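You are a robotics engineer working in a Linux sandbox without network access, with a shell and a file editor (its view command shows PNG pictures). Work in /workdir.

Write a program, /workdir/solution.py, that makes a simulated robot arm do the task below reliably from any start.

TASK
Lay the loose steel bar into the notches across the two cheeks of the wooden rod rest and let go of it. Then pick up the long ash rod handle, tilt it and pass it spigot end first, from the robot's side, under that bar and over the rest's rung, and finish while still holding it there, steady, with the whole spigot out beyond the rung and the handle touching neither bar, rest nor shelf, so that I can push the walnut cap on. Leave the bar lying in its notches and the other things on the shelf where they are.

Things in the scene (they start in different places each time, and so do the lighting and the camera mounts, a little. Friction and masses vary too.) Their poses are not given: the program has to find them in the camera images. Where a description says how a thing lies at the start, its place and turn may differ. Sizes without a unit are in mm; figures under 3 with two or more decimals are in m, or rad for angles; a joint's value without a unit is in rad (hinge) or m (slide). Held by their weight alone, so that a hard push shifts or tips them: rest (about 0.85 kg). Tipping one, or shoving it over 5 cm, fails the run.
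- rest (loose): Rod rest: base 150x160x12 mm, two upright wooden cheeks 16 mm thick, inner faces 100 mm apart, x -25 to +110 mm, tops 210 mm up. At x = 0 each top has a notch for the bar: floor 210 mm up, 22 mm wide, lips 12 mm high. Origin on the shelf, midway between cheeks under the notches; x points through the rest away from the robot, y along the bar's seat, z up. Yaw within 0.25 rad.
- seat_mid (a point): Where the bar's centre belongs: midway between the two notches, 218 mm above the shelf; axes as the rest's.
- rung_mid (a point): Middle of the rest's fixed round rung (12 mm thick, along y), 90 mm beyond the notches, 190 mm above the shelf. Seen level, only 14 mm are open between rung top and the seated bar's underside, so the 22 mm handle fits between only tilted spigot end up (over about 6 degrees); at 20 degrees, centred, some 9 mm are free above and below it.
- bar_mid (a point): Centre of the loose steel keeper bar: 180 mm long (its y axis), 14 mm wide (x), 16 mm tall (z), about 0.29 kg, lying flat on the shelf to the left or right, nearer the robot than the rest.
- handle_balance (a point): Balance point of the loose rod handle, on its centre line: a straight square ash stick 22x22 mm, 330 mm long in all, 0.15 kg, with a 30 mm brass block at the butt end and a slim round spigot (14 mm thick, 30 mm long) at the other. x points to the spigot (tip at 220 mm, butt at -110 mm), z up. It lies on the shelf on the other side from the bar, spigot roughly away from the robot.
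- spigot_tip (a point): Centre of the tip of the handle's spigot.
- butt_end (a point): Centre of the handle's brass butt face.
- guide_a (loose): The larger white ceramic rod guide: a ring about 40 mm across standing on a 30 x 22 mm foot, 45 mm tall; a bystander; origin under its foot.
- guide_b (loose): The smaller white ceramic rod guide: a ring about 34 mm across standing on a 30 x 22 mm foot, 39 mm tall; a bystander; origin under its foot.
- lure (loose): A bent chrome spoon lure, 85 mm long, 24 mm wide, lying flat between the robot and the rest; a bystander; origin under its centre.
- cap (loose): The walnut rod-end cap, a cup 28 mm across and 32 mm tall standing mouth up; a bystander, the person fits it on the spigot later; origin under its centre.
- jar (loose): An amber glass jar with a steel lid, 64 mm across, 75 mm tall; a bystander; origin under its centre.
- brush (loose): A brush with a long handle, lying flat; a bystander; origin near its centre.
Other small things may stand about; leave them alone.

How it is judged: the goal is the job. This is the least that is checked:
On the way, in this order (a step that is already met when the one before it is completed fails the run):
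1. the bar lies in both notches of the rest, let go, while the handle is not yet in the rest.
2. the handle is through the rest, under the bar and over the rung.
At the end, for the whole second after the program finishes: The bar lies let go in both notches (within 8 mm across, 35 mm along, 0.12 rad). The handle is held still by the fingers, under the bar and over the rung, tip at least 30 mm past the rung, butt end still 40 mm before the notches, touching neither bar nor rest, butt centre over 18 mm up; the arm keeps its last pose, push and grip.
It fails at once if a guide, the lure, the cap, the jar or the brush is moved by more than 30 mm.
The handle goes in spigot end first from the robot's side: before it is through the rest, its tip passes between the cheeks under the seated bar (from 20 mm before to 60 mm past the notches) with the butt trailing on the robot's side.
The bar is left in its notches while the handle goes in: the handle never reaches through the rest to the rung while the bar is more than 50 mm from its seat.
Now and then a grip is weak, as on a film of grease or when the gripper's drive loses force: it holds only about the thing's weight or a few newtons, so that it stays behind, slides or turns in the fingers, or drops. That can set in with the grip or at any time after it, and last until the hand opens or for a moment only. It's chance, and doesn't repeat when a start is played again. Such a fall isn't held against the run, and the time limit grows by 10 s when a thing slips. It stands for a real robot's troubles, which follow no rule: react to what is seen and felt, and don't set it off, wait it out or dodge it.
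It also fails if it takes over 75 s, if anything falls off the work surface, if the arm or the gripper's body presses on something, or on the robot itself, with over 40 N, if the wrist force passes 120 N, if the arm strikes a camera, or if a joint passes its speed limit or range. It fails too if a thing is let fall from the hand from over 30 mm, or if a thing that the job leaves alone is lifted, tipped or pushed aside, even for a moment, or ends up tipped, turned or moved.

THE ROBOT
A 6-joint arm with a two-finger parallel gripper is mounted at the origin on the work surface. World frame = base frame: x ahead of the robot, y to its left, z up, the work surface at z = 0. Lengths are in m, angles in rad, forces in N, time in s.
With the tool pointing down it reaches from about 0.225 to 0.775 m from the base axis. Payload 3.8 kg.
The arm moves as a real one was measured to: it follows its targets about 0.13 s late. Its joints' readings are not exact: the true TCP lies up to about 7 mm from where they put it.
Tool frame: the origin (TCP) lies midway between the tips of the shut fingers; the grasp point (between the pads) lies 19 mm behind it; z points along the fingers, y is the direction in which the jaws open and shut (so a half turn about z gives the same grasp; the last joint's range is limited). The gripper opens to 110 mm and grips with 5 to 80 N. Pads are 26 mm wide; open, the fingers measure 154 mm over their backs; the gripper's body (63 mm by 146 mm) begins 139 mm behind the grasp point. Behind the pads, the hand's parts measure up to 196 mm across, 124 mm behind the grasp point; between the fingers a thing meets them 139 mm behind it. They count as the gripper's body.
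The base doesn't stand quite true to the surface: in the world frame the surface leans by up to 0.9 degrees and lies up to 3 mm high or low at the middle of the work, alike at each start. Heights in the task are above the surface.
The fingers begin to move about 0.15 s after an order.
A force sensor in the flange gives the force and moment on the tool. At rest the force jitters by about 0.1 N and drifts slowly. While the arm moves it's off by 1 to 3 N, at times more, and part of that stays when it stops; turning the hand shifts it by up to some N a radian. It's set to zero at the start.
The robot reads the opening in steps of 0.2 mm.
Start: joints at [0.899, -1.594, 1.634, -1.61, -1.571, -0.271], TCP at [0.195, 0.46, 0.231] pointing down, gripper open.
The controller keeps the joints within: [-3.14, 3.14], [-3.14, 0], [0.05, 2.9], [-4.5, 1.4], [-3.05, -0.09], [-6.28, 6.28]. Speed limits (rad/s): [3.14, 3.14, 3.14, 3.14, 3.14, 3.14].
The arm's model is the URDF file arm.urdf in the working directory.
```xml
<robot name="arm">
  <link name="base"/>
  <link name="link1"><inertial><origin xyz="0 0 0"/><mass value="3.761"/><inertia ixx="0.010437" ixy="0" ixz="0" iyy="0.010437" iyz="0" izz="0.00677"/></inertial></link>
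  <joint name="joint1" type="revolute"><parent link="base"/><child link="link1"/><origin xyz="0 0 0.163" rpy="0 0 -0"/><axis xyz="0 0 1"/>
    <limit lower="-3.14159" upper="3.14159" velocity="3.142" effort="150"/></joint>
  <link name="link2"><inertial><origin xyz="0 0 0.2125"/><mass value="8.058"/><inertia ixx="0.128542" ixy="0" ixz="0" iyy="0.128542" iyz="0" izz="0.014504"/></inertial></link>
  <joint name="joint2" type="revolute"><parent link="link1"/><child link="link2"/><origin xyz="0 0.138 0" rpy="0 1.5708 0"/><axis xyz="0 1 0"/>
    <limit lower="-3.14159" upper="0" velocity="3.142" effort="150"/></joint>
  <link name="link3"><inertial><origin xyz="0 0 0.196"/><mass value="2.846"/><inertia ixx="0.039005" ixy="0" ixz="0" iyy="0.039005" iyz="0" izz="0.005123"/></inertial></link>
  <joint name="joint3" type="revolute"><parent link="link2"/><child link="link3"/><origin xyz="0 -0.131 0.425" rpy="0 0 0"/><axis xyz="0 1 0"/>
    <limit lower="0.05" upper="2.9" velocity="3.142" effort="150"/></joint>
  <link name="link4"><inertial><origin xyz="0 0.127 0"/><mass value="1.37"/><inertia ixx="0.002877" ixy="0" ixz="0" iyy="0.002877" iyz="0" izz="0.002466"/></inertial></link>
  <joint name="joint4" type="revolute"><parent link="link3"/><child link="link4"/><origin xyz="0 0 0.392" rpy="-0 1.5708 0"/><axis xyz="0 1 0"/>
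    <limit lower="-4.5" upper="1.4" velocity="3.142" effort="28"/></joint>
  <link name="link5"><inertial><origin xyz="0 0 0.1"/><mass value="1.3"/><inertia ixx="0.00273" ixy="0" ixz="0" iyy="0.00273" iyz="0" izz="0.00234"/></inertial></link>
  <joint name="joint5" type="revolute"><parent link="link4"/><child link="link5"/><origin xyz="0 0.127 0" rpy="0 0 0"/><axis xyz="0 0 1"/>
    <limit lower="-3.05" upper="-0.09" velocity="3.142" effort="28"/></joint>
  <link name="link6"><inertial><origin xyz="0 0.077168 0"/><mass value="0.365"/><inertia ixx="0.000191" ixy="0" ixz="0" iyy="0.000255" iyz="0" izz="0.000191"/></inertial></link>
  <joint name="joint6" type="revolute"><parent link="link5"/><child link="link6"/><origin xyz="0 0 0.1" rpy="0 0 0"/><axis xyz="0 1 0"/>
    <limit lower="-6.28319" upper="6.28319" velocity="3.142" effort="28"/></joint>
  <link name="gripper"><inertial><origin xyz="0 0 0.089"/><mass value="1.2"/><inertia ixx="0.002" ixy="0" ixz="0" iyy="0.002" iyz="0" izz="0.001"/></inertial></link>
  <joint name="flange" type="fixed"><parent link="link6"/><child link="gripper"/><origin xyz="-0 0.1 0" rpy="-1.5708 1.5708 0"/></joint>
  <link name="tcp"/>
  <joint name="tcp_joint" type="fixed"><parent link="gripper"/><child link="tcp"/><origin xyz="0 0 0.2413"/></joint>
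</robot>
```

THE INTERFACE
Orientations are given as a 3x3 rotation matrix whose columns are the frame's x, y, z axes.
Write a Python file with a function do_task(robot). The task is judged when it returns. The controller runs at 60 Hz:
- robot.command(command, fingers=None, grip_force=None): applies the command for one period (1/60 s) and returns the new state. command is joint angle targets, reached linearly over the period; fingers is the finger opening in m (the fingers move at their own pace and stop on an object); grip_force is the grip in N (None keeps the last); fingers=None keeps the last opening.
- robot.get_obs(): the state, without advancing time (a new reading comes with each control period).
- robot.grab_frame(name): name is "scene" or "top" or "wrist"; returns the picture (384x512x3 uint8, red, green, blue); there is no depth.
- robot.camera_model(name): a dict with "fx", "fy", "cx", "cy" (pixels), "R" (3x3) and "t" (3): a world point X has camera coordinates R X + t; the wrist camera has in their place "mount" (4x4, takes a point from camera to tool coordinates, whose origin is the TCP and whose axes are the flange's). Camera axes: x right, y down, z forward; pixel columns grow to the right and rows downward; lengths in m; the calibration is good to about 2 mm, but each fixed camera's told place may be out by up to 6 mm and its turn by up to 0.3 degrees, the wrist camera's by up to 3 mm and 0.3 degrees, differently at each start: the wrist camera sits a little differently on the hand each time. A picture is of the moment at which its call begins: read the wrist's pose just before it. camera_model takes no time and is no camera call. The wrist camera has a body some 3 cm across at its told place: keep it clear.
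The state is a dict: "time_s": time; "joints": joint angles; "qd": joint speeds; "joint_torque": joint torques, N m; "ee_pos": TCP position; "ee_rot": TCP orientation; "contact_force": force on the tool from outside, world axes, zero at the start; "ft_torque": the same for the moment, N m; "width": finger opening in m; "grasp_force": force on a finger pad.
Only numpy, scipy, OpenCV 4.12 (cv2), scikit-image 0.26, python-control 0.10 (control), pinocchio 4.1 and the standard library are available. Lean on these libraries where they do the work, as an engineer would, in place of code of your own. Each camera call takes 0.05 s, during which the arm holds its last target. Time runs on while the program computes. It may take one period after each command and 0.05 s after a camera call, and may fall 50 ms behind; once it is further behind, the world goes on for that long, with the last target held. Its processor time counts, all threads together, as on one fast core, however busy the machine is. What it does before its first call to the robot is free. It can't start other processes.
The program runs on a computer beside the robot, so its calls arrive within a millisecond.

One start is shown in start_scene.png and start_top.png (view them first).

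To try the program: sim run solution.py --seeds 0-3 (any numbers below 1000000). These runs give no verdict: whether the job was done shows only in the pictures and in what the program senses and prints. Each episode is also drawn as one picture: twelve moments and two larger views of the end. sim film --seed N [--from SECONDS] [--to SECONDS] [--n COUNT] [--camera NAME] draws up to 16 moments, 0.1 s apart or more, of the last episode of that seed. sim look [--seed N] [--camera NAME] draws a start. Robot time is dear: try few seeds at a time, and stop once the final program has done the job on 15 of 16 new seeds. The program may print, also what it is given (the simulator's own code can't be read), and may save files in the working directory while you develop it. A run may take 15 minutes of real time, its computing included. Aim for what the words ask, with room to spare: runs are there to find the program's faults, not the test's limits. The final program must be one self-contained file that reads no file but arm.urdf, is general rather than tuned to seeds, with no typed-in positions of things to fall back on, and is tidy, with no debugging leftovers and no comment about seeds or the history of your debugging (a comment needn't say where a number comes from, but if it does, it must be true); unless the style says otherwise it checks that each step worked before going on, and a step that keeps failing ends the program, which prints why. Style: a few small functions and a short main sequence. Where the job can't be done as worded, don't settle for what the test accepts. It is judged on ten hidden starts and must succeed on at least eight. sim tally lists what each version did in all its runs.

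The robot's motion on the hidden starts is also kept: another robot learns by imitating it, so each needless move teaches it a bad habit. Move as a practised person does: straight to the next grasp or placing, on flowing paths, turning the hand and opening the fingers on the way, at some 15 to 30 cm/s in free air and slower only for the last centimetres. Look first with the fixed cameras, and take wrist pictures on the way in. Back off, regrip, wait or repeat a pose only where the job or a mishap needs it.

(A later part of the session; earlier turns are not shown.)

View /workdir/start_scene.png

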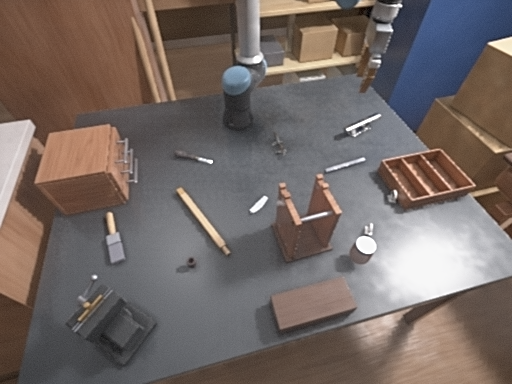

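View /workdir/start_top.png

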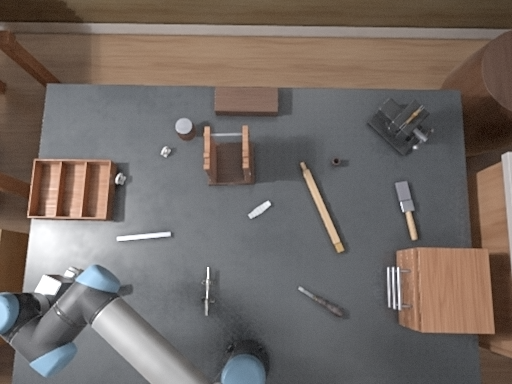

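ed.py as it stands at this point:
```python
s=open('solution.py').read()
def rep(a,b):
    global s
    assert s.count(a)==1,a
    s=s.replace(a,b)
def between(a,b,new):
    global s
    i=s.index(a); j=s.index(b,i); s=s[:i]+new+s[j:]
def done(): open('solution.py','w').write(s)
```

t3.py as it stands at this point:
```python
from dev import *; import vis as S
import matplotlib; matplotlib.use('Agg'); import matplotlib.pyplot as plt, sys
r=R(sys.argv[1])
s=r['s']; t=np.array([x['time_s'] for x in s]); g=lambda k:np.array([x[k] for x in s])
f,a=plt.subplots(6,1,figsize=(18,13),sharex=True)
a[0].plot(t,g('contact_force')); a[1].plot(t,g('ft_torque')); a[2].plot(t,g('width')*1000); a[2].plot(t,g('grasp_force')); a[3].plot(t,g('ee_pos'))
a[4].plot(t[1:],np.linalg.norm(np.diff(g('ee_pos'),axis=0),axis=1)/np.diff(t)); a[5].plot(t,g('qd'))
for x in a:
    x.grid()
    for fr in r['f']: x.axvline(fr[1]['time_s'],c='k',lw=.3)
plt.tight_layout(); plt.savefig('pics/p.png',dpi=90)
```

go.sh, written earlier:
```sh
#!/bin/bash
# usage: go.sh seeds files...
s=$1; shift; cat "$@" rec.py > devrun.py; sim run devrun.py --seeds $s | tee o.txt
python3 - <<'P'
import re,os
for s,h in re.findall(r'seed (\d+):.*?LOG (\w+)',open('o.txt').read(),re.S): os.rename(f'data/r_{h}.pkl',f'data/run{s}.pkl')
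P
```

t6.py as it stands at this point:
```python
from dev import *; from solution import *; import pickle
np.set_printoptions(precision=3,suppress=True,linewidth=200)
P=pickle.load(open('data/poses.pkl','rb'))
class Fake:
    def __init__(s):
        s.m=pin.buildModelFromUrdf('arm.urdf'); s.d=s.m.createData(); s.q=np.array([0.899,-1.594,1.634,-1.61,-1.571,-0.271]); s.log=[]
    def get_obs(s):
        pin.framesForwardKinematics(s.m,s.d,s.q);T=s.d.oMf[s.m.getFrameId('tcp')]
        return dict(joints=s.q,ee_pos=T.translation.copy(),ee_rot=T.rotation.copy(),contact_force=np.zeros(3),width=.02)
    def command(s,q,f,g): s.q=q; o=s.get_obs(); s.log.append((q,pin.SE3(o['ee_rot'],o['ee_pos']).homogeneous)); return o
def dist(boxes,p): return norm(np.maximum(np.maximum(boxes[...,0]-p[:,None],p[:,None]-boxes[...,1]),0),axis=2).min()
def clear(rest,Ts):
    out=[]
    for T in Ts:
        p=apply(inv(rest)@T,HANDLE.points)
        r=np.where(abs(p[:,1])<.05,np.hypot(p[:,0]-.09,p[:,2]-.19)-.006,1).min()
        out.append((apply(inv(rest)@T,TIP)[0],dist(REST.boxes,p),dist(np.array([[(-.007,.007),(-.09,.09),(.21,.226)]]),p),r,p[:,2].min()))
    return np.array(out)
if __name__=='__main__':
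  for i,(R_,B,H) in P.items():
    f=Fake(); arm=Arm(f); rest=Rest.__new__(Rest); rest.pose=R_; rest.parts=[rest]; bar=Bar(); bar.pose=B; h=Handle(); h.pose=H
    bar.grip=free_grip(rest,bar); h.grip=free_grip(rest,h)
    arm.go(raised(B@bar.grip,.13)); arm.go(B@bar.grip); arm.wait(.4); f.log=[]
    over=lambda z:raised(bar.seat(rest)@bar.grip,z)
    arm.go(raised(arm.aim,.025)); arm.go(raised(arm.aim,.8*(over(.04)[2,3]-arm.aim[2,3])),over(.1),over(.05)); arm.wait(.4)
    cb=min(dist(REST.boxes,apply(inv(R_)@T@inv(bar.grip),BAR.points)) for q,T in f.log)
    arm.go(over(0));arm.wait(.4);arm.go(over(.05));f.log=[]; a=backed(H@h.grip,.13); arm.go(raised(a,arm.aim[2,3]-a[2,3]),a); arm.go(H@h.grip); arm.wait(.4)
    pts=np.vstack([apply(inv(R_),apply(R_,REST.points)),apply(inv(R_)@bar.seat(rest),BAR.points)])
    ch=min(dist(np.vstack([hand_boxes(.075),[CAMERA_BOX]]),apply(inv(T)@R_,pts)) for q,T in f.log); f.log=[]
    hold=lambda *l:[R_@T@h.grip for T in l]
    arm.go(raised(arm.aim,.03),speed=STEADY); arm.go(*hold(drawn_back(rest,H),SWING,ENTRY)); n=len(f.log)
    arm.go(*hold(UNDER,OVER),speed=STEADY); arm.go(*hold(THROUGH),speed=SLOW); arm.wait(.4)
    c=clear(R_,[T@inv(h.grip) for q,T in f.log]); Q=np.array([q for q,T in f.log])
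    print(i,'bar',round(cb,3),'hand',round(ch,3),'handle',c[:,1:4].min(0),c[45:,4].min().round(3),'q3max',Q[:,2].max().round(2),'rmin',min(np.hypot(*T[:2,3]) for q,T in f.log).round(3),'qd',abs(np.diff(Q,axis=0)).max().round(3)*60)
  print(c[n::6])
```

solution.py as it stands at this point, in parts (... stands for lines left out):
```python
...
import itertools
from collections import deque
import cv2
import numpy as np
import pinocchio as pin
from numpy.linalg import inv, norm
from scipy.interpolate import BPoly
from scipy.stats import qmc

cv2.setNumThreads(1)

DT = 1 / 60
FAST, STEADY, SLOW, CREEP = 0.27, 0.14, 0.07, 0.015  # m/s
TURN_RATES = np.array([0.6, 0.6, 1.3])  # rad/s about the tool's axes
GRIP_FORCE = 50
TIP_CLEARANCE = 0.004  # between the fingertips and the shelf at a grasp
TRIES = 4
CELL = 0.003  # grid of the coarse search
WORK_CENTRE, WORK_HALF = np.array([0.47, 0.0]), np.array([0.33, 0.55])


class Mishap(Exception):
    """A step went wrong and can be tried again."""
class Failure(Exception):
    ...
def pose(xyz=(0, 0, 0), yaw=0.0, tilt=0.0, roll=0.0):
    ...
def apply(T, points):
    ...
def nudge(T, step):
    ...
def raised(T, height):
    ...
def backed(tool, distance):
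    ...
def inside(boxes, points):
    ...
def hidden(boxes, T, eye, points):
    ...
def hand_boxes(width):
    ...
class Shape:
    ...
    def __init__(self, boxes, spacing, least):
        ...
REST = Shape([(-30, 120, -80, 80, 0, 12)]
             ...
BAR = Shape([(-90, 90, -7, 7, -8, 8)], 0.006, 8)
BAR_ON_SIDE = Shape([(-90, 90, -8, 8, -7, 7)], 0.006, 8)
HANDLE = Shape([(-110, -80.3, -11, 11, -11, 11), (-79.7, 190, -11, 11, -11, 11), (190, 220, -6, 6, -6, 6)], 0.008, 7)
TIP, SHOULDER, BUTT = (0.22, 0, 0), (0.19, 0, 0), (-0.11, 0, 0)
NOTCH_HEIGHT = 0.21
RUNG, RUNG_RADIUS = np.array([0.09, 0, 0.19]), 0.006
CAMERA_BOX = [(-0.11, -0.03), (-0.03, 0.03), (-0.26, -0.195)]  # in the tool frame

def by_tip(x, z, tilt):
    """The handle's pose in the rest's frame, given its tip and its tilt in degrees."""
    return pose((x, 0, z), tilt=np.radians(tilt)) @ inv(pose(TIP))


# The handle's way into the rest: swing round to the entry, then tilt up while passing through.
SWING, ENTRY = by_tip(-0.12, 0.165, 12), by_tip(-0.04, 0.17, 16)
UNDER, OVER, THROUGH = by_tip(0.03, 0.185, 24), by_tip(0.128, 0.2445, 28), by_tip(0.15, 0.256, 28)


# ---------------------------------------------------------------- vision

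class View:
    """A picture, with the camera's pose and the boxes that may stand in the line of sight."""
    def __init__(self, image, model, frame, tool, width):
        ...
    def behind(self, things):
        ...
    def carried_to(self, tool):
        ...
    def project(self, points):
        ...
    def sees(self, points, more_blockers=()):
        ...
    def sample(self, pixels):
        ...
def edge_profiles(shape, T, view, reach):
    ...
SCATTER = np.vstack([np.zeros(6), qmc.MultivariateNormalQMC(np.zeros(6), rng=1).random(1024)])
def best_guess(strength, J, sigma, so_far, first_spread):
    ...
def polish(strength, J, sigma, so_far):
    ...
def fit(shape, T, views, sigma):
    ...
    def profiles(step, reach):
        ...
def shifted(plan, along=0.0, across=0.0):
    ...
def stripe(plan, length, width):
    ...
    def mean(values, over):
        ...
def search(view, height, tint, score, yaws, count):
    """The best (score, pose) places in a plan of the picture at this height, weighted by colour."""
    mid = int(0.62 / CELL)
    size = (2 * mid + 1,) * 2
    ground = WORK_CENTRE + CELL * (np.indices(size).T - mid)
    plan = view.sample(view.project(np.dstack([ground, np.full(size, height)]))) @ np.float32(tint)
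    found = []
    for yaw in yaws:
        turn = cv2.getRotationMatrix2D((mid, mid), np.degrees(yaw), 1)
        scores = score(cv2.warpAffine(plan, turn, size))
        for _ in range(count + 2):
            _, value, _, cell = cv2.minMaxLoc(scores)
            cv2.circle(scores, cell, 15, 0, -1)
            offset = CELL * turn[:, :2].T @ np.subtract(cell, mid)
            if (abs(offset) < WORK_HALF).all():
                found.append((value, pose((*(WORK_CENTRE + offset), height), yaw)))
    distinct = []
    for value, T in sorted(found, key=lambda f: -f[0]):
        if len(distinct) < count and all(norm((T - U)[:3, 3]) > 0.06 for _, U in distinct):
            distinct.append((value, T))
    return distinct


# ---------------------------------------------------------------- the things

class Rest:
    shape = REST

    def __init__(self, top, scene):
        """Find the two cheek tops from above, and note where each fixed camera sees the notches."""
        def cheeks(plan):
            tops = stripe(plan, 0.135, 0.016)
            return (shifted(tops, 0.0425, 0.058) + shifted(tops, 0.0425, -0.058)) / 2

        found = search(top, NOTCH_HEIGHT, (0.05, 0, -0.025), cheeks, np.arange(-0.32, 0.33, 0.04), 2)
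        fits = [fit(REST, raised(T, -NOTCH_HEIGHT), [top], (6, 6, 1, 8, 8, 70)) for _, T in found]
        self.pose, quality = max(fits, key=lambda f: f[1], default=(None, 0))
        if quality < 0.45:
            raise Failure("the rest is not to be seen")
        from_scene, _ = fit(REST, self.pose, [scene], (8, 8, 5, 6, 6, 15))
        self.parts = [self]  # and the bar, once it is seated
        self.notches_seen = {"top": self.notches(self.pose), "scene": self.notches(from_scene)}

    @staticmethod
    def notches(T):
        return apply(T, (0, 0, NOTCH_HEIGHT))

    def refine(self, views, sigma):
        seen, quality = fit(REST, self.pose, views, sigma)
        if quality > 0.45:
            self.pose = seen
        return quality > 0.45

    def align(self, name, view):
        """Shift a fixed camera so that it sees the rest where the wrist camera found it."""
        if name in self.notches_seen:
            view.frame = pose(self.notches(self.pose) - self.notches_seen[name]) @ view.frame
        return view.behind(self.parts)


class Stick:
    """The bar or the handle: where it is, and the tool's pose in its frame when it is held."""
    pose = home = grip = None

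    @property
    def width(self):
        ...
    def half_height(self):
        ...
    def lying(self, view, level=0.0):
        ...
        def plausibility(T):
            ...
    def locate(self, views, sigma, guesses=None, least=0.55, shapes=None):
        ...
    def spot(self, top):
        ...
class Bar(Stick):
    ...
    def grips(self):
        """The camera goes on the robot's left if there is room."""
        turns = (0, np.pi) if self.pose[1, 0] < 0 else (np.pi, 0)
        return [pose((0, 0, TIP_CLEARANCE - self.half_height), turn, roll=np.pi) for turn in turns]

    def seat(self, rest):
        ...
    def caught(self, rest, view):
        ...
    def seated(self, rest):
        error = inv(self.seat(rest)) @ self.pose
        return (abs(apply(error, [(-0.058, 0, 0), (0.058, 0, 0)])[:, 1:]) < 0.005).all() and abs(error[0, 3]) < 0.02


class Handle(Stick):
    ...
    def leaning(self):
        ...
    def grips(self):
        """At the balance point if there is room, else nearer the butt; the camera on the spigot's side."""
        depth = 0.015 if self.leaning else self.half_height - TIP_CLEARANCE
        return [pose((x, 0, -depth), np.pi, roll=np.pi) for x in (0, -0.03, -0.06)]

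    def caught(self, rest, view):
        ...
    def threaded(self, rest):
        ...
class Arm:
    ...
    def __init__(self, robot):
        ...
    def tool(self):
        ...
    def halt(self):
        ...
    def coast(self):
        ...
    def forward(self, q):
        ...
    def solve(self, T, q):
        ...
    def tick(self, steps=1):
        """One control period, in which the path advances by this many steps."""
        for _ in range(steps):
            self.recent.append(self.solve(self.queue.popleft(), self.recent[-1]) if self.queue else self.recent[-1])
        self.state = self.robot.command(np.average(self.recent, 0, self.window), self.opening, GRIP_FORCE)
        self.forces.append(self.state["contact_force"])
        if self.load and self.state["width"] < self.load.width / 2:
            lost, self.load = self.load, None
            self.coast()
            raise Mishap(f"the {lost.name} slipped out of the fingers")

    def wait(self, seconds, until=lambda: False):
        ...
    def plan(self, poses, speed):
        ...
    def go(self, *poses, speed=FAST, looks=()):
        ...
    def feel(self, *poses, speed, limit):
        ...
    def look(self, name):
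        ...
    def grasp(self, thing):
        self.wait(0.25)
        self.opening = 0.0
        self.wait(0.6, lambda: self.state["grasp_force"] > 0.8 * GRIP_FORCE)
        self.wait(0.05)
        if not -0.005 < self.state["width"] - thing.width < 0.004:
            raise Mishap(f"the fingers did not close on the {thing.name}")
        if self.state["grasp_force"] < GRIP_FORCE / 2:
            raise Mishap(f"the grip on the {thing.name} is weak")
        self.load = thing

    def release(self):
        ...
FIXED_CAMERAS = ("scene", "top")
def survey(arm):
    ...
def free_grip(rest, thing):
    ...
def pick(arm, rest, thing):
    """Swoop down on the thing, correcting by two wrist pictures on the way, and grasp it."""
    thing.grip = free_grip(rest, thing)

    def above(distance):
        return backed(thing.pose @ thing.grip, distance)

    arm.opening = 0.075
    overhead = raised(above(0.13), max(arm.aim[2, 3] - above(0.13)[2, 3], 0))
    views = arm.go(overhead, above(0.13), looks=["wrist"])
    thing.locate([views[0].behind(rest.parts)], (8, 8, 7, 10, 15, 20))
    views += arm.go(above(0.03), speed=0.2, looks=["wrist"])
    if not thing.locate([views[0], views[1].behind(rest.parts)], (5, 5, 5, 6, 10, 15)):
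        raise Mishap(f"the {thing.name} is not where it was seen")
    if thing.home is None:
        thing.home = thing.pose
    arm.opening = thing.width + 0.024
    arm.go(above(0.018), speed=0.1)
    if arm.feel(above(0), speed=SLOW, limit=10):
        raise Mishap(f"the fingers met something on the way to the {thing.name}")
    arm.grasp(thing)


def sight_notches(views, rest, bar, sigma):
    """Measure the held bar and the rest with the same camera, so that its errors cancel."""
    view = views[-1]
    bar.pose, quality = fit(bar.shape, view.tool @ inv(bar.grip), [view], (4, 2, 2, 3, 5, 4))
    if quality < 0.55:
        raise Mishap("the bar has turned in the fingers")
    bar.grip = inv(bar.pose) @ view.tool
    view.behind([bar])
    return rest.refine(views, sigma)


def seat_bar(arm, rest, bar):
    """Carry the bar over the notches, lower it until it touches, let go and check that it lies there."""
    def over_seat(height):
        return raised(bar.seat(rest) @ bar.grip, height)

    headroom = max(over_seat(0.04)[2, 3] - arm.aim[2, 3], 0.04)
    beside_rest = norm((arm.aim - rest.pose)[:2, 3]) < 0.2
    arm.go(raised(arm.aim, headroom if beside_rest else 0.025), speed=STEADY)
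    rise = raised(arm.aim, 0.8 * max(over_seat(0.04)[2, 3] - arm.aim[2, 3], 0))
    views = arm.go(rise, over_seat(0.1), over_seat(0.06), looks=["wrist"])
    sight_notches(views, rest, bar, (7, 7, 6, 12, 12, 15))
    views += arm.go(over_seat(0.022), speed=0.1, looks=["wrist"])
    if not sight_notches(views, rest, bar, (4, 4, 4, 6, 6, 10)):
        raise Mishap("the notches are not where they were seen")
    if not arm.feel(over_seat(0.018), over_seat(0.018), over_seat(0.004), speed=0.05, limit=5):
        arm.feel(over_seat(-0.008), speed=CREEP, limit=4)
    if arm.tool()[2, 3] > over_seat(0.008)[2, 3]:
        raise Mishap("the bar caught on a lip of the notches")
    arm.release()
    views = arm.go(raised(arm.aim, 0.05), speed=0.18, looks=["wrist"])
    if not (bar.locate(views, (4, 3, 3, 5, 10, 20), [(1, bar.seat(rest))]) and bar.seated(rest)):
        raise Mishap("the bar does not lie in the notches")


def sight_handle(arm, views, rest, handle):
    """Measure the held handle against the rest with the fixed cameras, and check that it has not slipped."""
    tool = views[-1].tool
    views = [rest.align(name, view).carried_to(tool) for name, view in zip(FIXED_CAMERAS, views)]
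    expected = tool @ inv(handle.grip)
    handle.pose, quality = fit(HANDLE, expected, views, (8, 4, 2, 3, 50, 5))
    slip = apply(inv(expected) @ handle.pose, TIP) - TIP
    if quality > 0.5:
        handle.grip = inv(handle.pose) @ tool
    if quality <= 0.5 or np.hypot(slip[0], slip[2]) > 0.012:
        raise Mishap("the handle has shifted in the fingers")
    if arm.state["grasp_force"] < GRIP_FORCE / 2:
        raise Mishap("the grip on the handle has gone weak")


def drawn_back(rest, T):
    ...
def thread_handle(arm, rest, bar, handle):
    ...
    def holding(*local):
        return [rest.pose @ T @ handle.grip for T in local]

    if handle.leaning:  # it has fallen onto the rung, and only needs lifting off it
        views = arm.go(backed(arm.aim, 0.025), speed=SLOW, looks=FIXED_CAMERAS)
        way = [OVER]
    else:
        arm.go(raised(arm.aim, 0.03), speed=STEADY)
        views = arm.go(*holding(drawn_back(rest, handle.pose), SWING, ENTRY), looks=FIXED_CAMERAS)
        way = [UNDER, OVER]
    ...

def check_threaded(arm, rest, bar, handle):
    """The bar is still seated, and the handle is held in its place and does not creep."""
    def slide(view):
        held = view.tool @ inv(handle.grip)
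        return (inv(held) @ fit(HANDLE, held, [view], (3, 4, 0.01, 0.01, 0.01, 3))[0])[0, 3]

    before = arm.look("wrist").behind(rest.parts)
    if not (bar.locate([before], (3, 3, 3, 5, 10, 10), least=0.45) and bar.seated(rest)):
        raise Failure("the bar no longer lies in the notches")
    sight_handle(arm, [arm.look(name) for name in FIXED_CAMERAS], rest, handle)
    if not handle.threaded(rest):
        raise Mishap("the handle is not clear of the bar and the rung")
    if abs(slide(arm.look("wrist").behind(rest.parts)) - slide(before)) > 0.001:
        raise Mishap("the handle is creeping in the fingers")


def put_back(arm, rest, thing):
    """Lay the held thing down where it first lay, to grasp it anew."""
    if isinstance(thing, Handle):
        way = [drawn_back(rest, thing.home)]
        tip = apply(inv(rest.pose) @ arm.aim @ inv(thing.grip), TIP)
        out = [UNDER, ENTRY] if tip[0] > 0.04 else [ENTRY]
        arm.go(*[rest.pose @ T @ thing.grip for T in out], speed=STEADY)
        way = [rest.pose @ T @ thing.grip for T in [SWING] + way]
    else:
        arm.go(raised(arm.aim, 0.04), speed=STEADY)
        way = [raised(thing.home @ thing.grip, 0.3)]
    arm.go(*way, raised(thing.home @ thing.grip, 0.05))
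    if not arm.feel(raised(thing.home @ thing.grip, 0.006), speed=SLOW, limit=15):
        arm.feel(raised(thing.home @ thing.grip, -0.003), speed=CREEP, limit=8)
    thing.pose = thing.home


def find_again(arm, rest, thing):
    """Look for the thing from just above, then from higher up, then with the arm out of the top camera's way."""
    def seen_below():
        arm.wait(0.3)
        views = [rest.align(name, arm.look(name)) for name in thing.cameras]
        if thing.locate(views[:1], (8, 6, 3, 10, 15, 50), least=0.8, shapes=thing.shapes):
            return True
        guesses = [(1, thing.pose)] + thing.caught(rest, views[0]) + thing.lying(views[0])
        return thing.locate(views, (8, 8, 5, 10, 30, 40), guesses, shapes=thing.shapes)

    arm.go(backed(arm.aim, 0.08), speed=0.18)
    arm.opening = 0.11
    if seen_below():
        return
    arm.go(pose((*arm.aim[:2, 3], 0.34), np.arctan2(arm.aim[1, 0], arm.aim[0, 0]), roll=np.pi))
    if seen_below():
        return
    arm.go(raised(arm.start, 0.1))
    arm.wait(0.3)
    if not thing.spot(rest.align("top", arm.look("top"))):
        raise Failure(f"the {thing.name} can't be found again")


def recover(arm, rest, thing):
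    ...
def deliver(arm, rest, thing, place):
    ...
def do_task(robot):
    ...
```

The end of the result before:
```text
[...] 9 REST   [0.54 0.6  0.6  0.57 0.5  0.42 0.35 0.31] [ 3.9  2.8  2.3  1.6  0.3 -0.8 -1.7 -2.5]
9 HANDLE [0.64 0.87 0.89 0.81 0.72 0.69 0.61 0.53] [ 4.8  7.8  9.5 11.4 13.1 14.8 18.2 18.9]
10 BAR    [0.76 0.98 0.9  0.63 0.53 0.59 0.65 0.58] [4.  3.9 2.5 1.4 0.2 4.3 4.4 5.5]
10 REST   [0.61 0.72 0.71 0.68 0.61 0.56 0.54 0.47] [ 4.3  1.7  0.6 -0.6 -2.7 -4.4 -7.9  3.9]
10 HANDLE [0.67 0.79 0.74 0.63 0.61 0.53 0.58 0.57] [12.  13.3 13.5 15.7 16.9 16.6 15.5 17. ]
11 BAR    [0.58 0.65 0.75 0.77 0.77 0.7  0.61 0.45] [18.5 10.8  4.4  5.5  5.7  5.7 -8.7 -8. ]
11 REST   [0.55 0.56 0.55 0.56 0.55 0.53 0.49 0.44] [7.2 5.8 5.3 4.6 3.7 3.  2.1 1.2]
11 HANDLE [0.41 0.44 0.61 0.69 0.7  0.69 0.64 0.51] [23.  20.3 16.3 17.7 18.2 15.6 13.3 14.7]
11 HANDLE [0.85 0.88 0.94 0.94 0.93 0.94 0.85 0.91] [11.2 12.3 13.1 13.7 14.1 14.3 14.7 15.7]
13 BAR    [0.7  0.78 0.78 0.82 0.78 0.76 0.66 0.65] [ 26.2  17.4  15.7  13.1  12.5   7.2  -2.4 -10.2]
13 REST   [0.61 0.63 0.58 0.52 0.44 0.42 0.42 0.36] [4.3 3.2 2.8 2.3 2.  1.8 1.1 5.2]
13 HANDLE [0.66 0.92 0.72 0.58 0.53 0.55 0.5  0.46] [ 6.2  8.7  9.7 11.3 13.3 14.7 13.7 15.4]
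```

```bash
cd /workdir; python3 - <<'E'
from ed import *
rep("TIP_CLEARANCE = 0.004  # between the fingertips and the shelf at a grasp\n","")
rep("0.27, 0.14, 0.07, 0.015","0.27, 0.14, 0.07, 0.018")
rep("pose((0, 0, TIP_CLEARANCE - self.half_height), turn","pose((0, 0, -self.half_height), turn")
rep('''        depth = 0.015 if self.leaning else self.half_height - TIP_CLEARANCE
        return [pose((x, 0, -depth), np.pi''','''        return [pose((x, 0, -self.half_height), np.pi''')
rep("    pose = home = grip = None\n","    pose = home = grip = None\n    leaning = False\n")
rep('''        return (abs(apply(error, [(-0.058, 0, 0), (0.058, 0, 0)])[:, 1:]) < 0.005).all() and abs(error[0, 3]) < 0.02
''','''        at_cheeks = np.array([(-0.058, 0, 0), (0.058, 0, 0)])
        return (abs(apply(error, at_cheeks) - at_cheeks) < (0.025, 0.009, 0.007)).all()
''')
between('    """Swoop down',"    thing.grip = free",'''    """Swoop down on the thing, correcting by two wrist pictures on the way, and grasp it.

    The things are low, so the fingertips go down until they brush the shelf.
    """
''')
between("    views = arm.go(overhead","def sight_notches",'''    view, = arm.go(overhead, above(0.13), looks=["wrist"])
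    thing.locate([view.behind(rest.parts)], (8, 8, 7, 10, 15, 20), least=0.45)
    view, = arm.go(above(0.03), speed=0.18, looks=["wrist"])
    if not thing.locate([view.behind(rest.parts)], (5, 5, 2, 6, 8, 15)):
        raise Mishap(f"the {thing.name} is not where it was seen")
    if thing.home is None:
        thing.home = thing.pose
    arm.opening = thing.width + 0.024
    arm.go(above(0.022), speed=0.1)
    if thing.leaning:
        arm.feel(above(-0.003), speed=SLOW, limit=8)
        arm.wait(0.3)
    elif arm.feel(above(0.008), speed=SLOW, limit=8) or arm.feel(above(-0.012), speed=CREEP, limit=4):
        arm.plan([backed(arm.aim, 0.0007)], CREEP)
    arm.grasp(thing)


''')
rep('''        self.wait(0.25)
        self.opening = 0.0''','''        self.opening = 0.0''')
rep("if not -0.005 < self.state[\"width\"] - thing.width < 0.004:","if not -0.007 < self.state[\"width\"] - thing.width < 0.004:  # the soft fingers give a little")
rep('''        self.load = thing
''','''        self.load = thing
        thing.grip[2, 3] = (inv(thing.pose) @ self.tool())[2, 3]
''')
rep('''self.state["width"] < self.load.width / 2''','''self.state["width"] < self.load.width / 3''')
rep('''def sight_notches(views, rest, bar, sigma):''','def sight_notches(view, rest, bar, sigma):')
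rep('''    view = views[-1]
    bar.pose''','    bar.pose')
rep('''    view.behind([bar])
    return rest.refine(views, sigma)''','    return rest.refine(view.behind([bar]), sigma)')
rep("def refine(self, views, sigma):\n        seen, quality = fit(REST, self.pose, views, sigma)","def refine(self, view, sigma):\n        seen, quality = fit(REST, self.pose, [view], sigma)")
between("    views = arm.go(rise",'        raise Mishap("the notches','''    view, = arm.go(rise, over_seat(0.1), over_seat(0.06), looks=["wrist"])
    sight_notches(view, rest, bar, (8, 8, 6, 12, 12, 15))
    view, = arm.go(over_seat(0.02), speed=SLOW, looks=["wrist"])
    if not sight_notches(view, rest, bar, (4, 4, 3, 4, 4, 8)):
''')
rep("arm.feel(over_seat(0.018), over_seat(0.018), over_seat(0.004), speed=0.05, limit=5)","arm.feel(over_seat(0.02), over_seat(0.02), over_seat(0.006), speed=0.05, limit=5)")
rep("arm.feel(over_seat(-0.008), speed=CREEP","arm.feel(over_seat(-0.01), speed=CREEP")
rep('''SWING, ENTRY = by_tip(-0.12, 0.165, 12), by_tip(-0.04, 0.17, 16)
UNDER, OVER, THROUGH = by_tip(0.03, 0.185, 24)''','''SWING, FRONT, ENTRY = by_tip(-0.13, 0.16, 10), by_tip(-0.075, 0.165, 13), by_tip(-0.02, 0.172, 18)
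UNDER, OVER, THROUGH = by_tip(0.035, 0.187, 24)''')
rep('''        views = arm.go(*holding(drawn_back(rest, handle.pose), SWING, ENTRY), looks=FIXED_CAMERAS)
''','''        arm.go(*holding(drawn_back(rest, handle.pose), SWING, FRONT))
        views = arm.go(*holding(ENTRY), speed=STEADY, looks=FIXED_CAMERAS)
''')
rep("np.hypot(slip[0], slip[2]) > 0.012","np.hypot(slip[0], slip[2]) > 0.015")
rep('''    before = arm.look("wrist").behind(rest.parts)
''','''    before = arm.look("wrist").behind([rest])
''')
rep('slide(arm.look("wrist").behind(rest.parts)) - slide(before)','slide(arm.look("wrist")) - slide(before)')
rep("fit(HANDLE, held, [view], (3,","fit(HANDLE, held, [view.behind([bar])], (3,")
between("def put_back","def find_again",'''def put_back(arm, rest, thing):
    """Lay the held thing down where it first lay, to grasp it anew."""
    def holding(*local):
        return [rest.pose @ T @ thing.grip for T in local]

    down = thing.home @ thing.grip
    if isinstance(thing, Handle):
        tip = apply(inv(rest.pose) @ arm.aim @ inv(thing.grip), TIP)
        arm.go(*holding(*([UNDER, ENTRY] if tip[0] > 0.04 else [ENTRY])), speed=STEADY)
        arm.go(*holding(FRONT), speed=STEADY)
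        arm.go(*holding(SWING, drawn_back(rest, thing.home)), raised(down, 0.06))
    else:
        arm.go(raised(arm.aim, 0.04), speed=STEADY)
        arm.go(raised(down, 0.3), raised(down, 0.08))
    arm.go(raised(down, 0.04), speed=SLOW)
    if not arm.feel(raised(down, 0.008), speed=0.05, limit=15):
        arm.feel(raised(down, -0.005), speed=CREEP, limit=6)
    thing.pose = thing.home


''')
done()
E
sed -i 's/arm.go(\*hold(drawn_back(rest,H),SWING,ENTRY))/arm.go(*hold(drawn_back(rest,H),SWING,FRONT)); arm.go(*hold(ENTRY),speed=STEADY)/' t6.py; python3 t6.py | awk 'NR%4==0 && NR<41'
cat >> rec.py <<'E'
_grasp=Arm.grasp
def _g(self,thing):
    try: _grasp(self,thing)
    finally:
        F=np.array([x['contact_force'][2] for x in _LOG['s'][-40:]])
        print('   grasp',thing.name,'tip above est. shelf %.1f'%(((inv(thing.pose)@self.tool())[2,3]+thing.half_height)*1000),'w%.1f'%(self.state['width']*1000),'Fz peak %.1f now %.1f'%(F.max(),F[-1]))
Arm.grasp=_g
E
for s in 6 11 12; do cp data/run$s.pkl data/run8$s.pkl; done; ./go.sh 6,11,12 solution.py | grep -v drawn; python3 t3.py 6
```

View /workdir/pics/p.png

```text
3 bar 0.038 hand 0.028 handle [0.039 0.015 0.012] 0.055 q3max 2.34 rmin 0.375 qd 0.72
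7 bar 0.038 hand 0.028 handle [0.039 0.015 0.012] 0.054 q3max 2.34 rmin 0.347 qd 0.96
11 bar 0.038 hand 0.028 handle [0.039 0.015 0.012] 0.055 q3max 2.39 rmin 0.33 qd 1.26
15 bar 0.025 hand 0.028 handle [0.039 0.015 0.012] 0.055 q3max 2.44 rmin 0.323 qd 1.0799999999999998
19 bar 0.038 hand 0.028 handle [0.039 0.015 0.012] 0.054 q3max 2.29 rmin 0.404 qd 0.6599999999999999
23 bar 0.038 hand 0.028 handle [0.039 0.015 0.012] 0.055 q3max 2.37 rmin 0.365 qd 0.96
27 bar 0.028 hand 0.028 handle [0.039 0.015 0.012] 0.055 q3max 2.47 rmin 0.301 qd 0.96
31 bar 0.038 hand 0.028 handle [0.039 0.015 0.012] 0.055 q3max 2.35 rmin 0.372 qd 1.14
35 bar 0.038 hand 0.028 handle [0.039 0.015 0.012] 0.055 q3max 2.35 rmin 0.373 qd 0.84
39 bar 0.038 hand 0.028 handle [0.039 0.015 0.012] 0.055 q3max 2.38 rmin 0.333 qd 1.3199999999999998
seed 6: ran (18.69 s, 0.46 s of it while the program computed)
  peaks (forces smoothed over 0.04 s; joint_speed as a share of its limit): {'wrist_N': 12.98, 'joint_speed': 0.52}
  printed:
     3.49 BAR     n1 q0.94 [4.5 2.2 5.7] [-8. -9. -2.] z13.9 cpu26
     4.01 BAR     n1 q0.94 [-2.6  0.   1.9] [ 0. -3.  1.] z15.7 cpu14
       grasp bar tip above est. shelf -2.6 w11.6 Fz peak 15.4 now -0.6
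     7.42 BAR     n1 q0.82 [-0.7  0.8 -1. ] [ 0. -0. -1.] z270.5 cpu9
     7.42 REST    n1 q0.78 [ 5.6 -1.8  4.5] [-10.  -3.  -7.] z4.5 cpu26
     7.92 BAR     n1 q0.91 [ 0.1 -0.1  0.3] [ 0. -1.  1.] z267.6 cpu9
     7.92 REST    n1 q0.78 [ 0.3  0.6 -1. ] [ 2. -0.  2.] z3.5 cpu22
     9.32 BAR     n1 q0.87 [ 0.  -0.1  0.7] [ 0. -4.  0.] z222.1 cpu41
    11.03 HANDLE  n1 q0.78 [5.4 5.1 0. ] [-1. -6. -6.] z10.0 cpu19
    11.57 HANDLE  n1 q0.89 [0.1 0.1 0.8] [ 0. -1.  0.] z10.8 cpu19
       grasp handle tip above est. shelf -1.8 w18.9 Fz peak 9.3 now 0.6
    15.19 HANDLE  n2 q0.80 [-0.3  1.8 -1. ] [ 0. -3.  2.] z114.5 cpu104
    17.14 BAR     n1 q0.78 [ 1.  -1.3  0.1] [2. 2. 2.] z222.2 cpu44
    17.31 HANDLE  n2 q0.85 [-3.1 -0.3 -0.4] [ 0. 18.  2.] z153.8 cpu93
    17.39 HANDLE  n1 q0.75 [ 2.6 -1.9 -0. ] [ 0. -0. -4.] z155.1 cpu26
    17.39 HANDLE  n1 q0.70 [ 2.6 -1.9 -0. ] [ 0. -0. -4.] z154.1 cpu19
    Done: the bar lies in its notches and the handle is held through the rest.
    LOG 2179089721
seed 11: ran (16.7 s, 0.38 s of it while the program computed)
  peaks (forces smoothed over 0.04 s; joint_speed as a share of its limit): {'wrist_N': 13.71, 'joint_speed': 0.37}
  printed:
     1.70 BAR     n1 q0.66 [ 3.2 16.2 -2.4] [ 4. -2. 15.] z5.2 cpu37
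     2.28 BAR     n1 q0.94 [-1.2 -2.3 -1.5] [ 2.  1. -2.] z3.7 cpu10
       grasp bar tip above est. shelf 2.0 w11.6 Fz peak 16.0 now -0.3
     5.55 BAR     n1 q0.89 [-0.   1.2  0.6] [ 0. -1. -1.] z271.9 cpu14
     5.55 REST    n1 q0.51 [15.6 -2.   5.5] [ -0. -12.  -9.] z5.3 cpu32
     6.08 BAR     n1 q0.86 [-0.1 -0.1  0.5] [ 0. -1.  0.] z267.6 cpu7
     6.08 REST    n1 q0.73 [ 1.2 -0.7 -5.5] [-5. -4.  6.] z-0.2 cpu17
     7.55 BAR     n1 q0.96 [0.1 0.  0.6] [-0. -3.  1.] z218.4 cpu53
     9.27 HANDLE  n1 q0.63 [ 6.7 -9.5  3.3] [-3. -7. -3.] z13.7 cpu50
     9.80 HANDLE  n1 q0.91 [1.6 2.3 0.3] [0. 1. 2.] z13.9 cpu15
       grasp handle tip above est. shelf 3.4 w19.7 Fz peak 11.8 now -0.8
    13.22 HANDLE  n2 q0.80 [ 1.7 -1.2 -0.9] [1. 1. 1.] z110.0 cpu106
    15.15 BAR     n1 q0.81 [-0.9 -1.9  0. ] [ 1.  1. -0.] z218.4 cpu46
    15.32 HANDLE  n2 q0.84 [-2.2  0.1 -0.5] [ 0. 11.  1.] z150.2 cpu48
    15.40 HANDLE  n1 q0.67 [-1.1  0.5  0. ] [ 0.  0. -0.] z149.7 cpu18
    15.40 HANDLE  n1 q0.78 [-1.2  0.4  0. ] [ 0. -0. -1.] z148.7 cpu20
    Done: the bar lies in its notches and the handle is held through the rest.
    LOG 2179102407
seed 12: ran (17.42 s, 0.56 s of it while the program computed)
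  peaks (forces smoothed over 0.04 s; joint_speed as a share of its limit): {'wrist_N': 15.32, 'joint_speed': 0.41}
  printed:
     1.80 BAR     n1 q0.71 [-1.7  3.2  0.2] [7. 1. 4.] z8.1 cpu25
     2.35 BAR     n1 q0.94 [ 0.1  0.  -0.2] [-2.  1. -4.] z7.9 cpu14
       grasp bar tip above est. shelf -2.2 w11.6 Fz peak 14.8 now -1.4
     5.62 BAR     n1 q0.96 [ 0.6 -0.4 -0.6] [-0. -1. -1.] z264.7 cpu12
     5.62 REST    n1 q0.78 [ 4.1 -3.   2.6] [-6. -3. -7.] z2.5 cpu26
     6.15 BAR     n1 q0.93 [-0.  -0.2 -0.1] [-0.  0. -2.] z265.5 cpu13
     6.15 REST    n1 q0.77 [ 0.4 -0.3 -0.3] [-1. -1. -0.] z2.2 cpu31
     7.57 BAR     n1 q0.86 [ 0.   0.1 -0.2] [-0.  2.  4.] z220.0 cpu22
     9.47 HANDLE  n1 q0.70 [ 2.6 -8.5  5.3] [-11.  -5.  -2.] z15.3 cpu23
    10.00 HANDLE  n1 q0.81 [-3.  -0.1 -0.6] [ 0. -2.  0.] z14.7 cpu13
       grasp handle tip above est. shelf 2.1 w19.7 Fz peak 18.0 now -0.4
    13.85 HANDLE  n2 q0.70 [ 0.9  3.9 -0.1] [ 0. 34.  2.] z113.3 cpu133
    15.80 BAR     n1 q0.80 [1.  1.2 1. ] [ 2.  1. -5.] z221.0 cpu41
    15.97 HANDLE  n2 q0.67 [-2.4 -0.8  0.8] [  0. -30.  -2.] z153.8 cpu113
    16.05 HANDLE  n1 q0.73 [ 1.1 -2.4  0. ] [-0.  0.  1.] z154.4 cpu23
    16.05 HANDLE  n1 q0.84 [ 1.1 -2.5  0. ] [-0.  0.  0.] z153.5 cpu19
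    Done: the bar lies in its notches and the handle is held through the rest.
    LOG 2179077510
3 run
```

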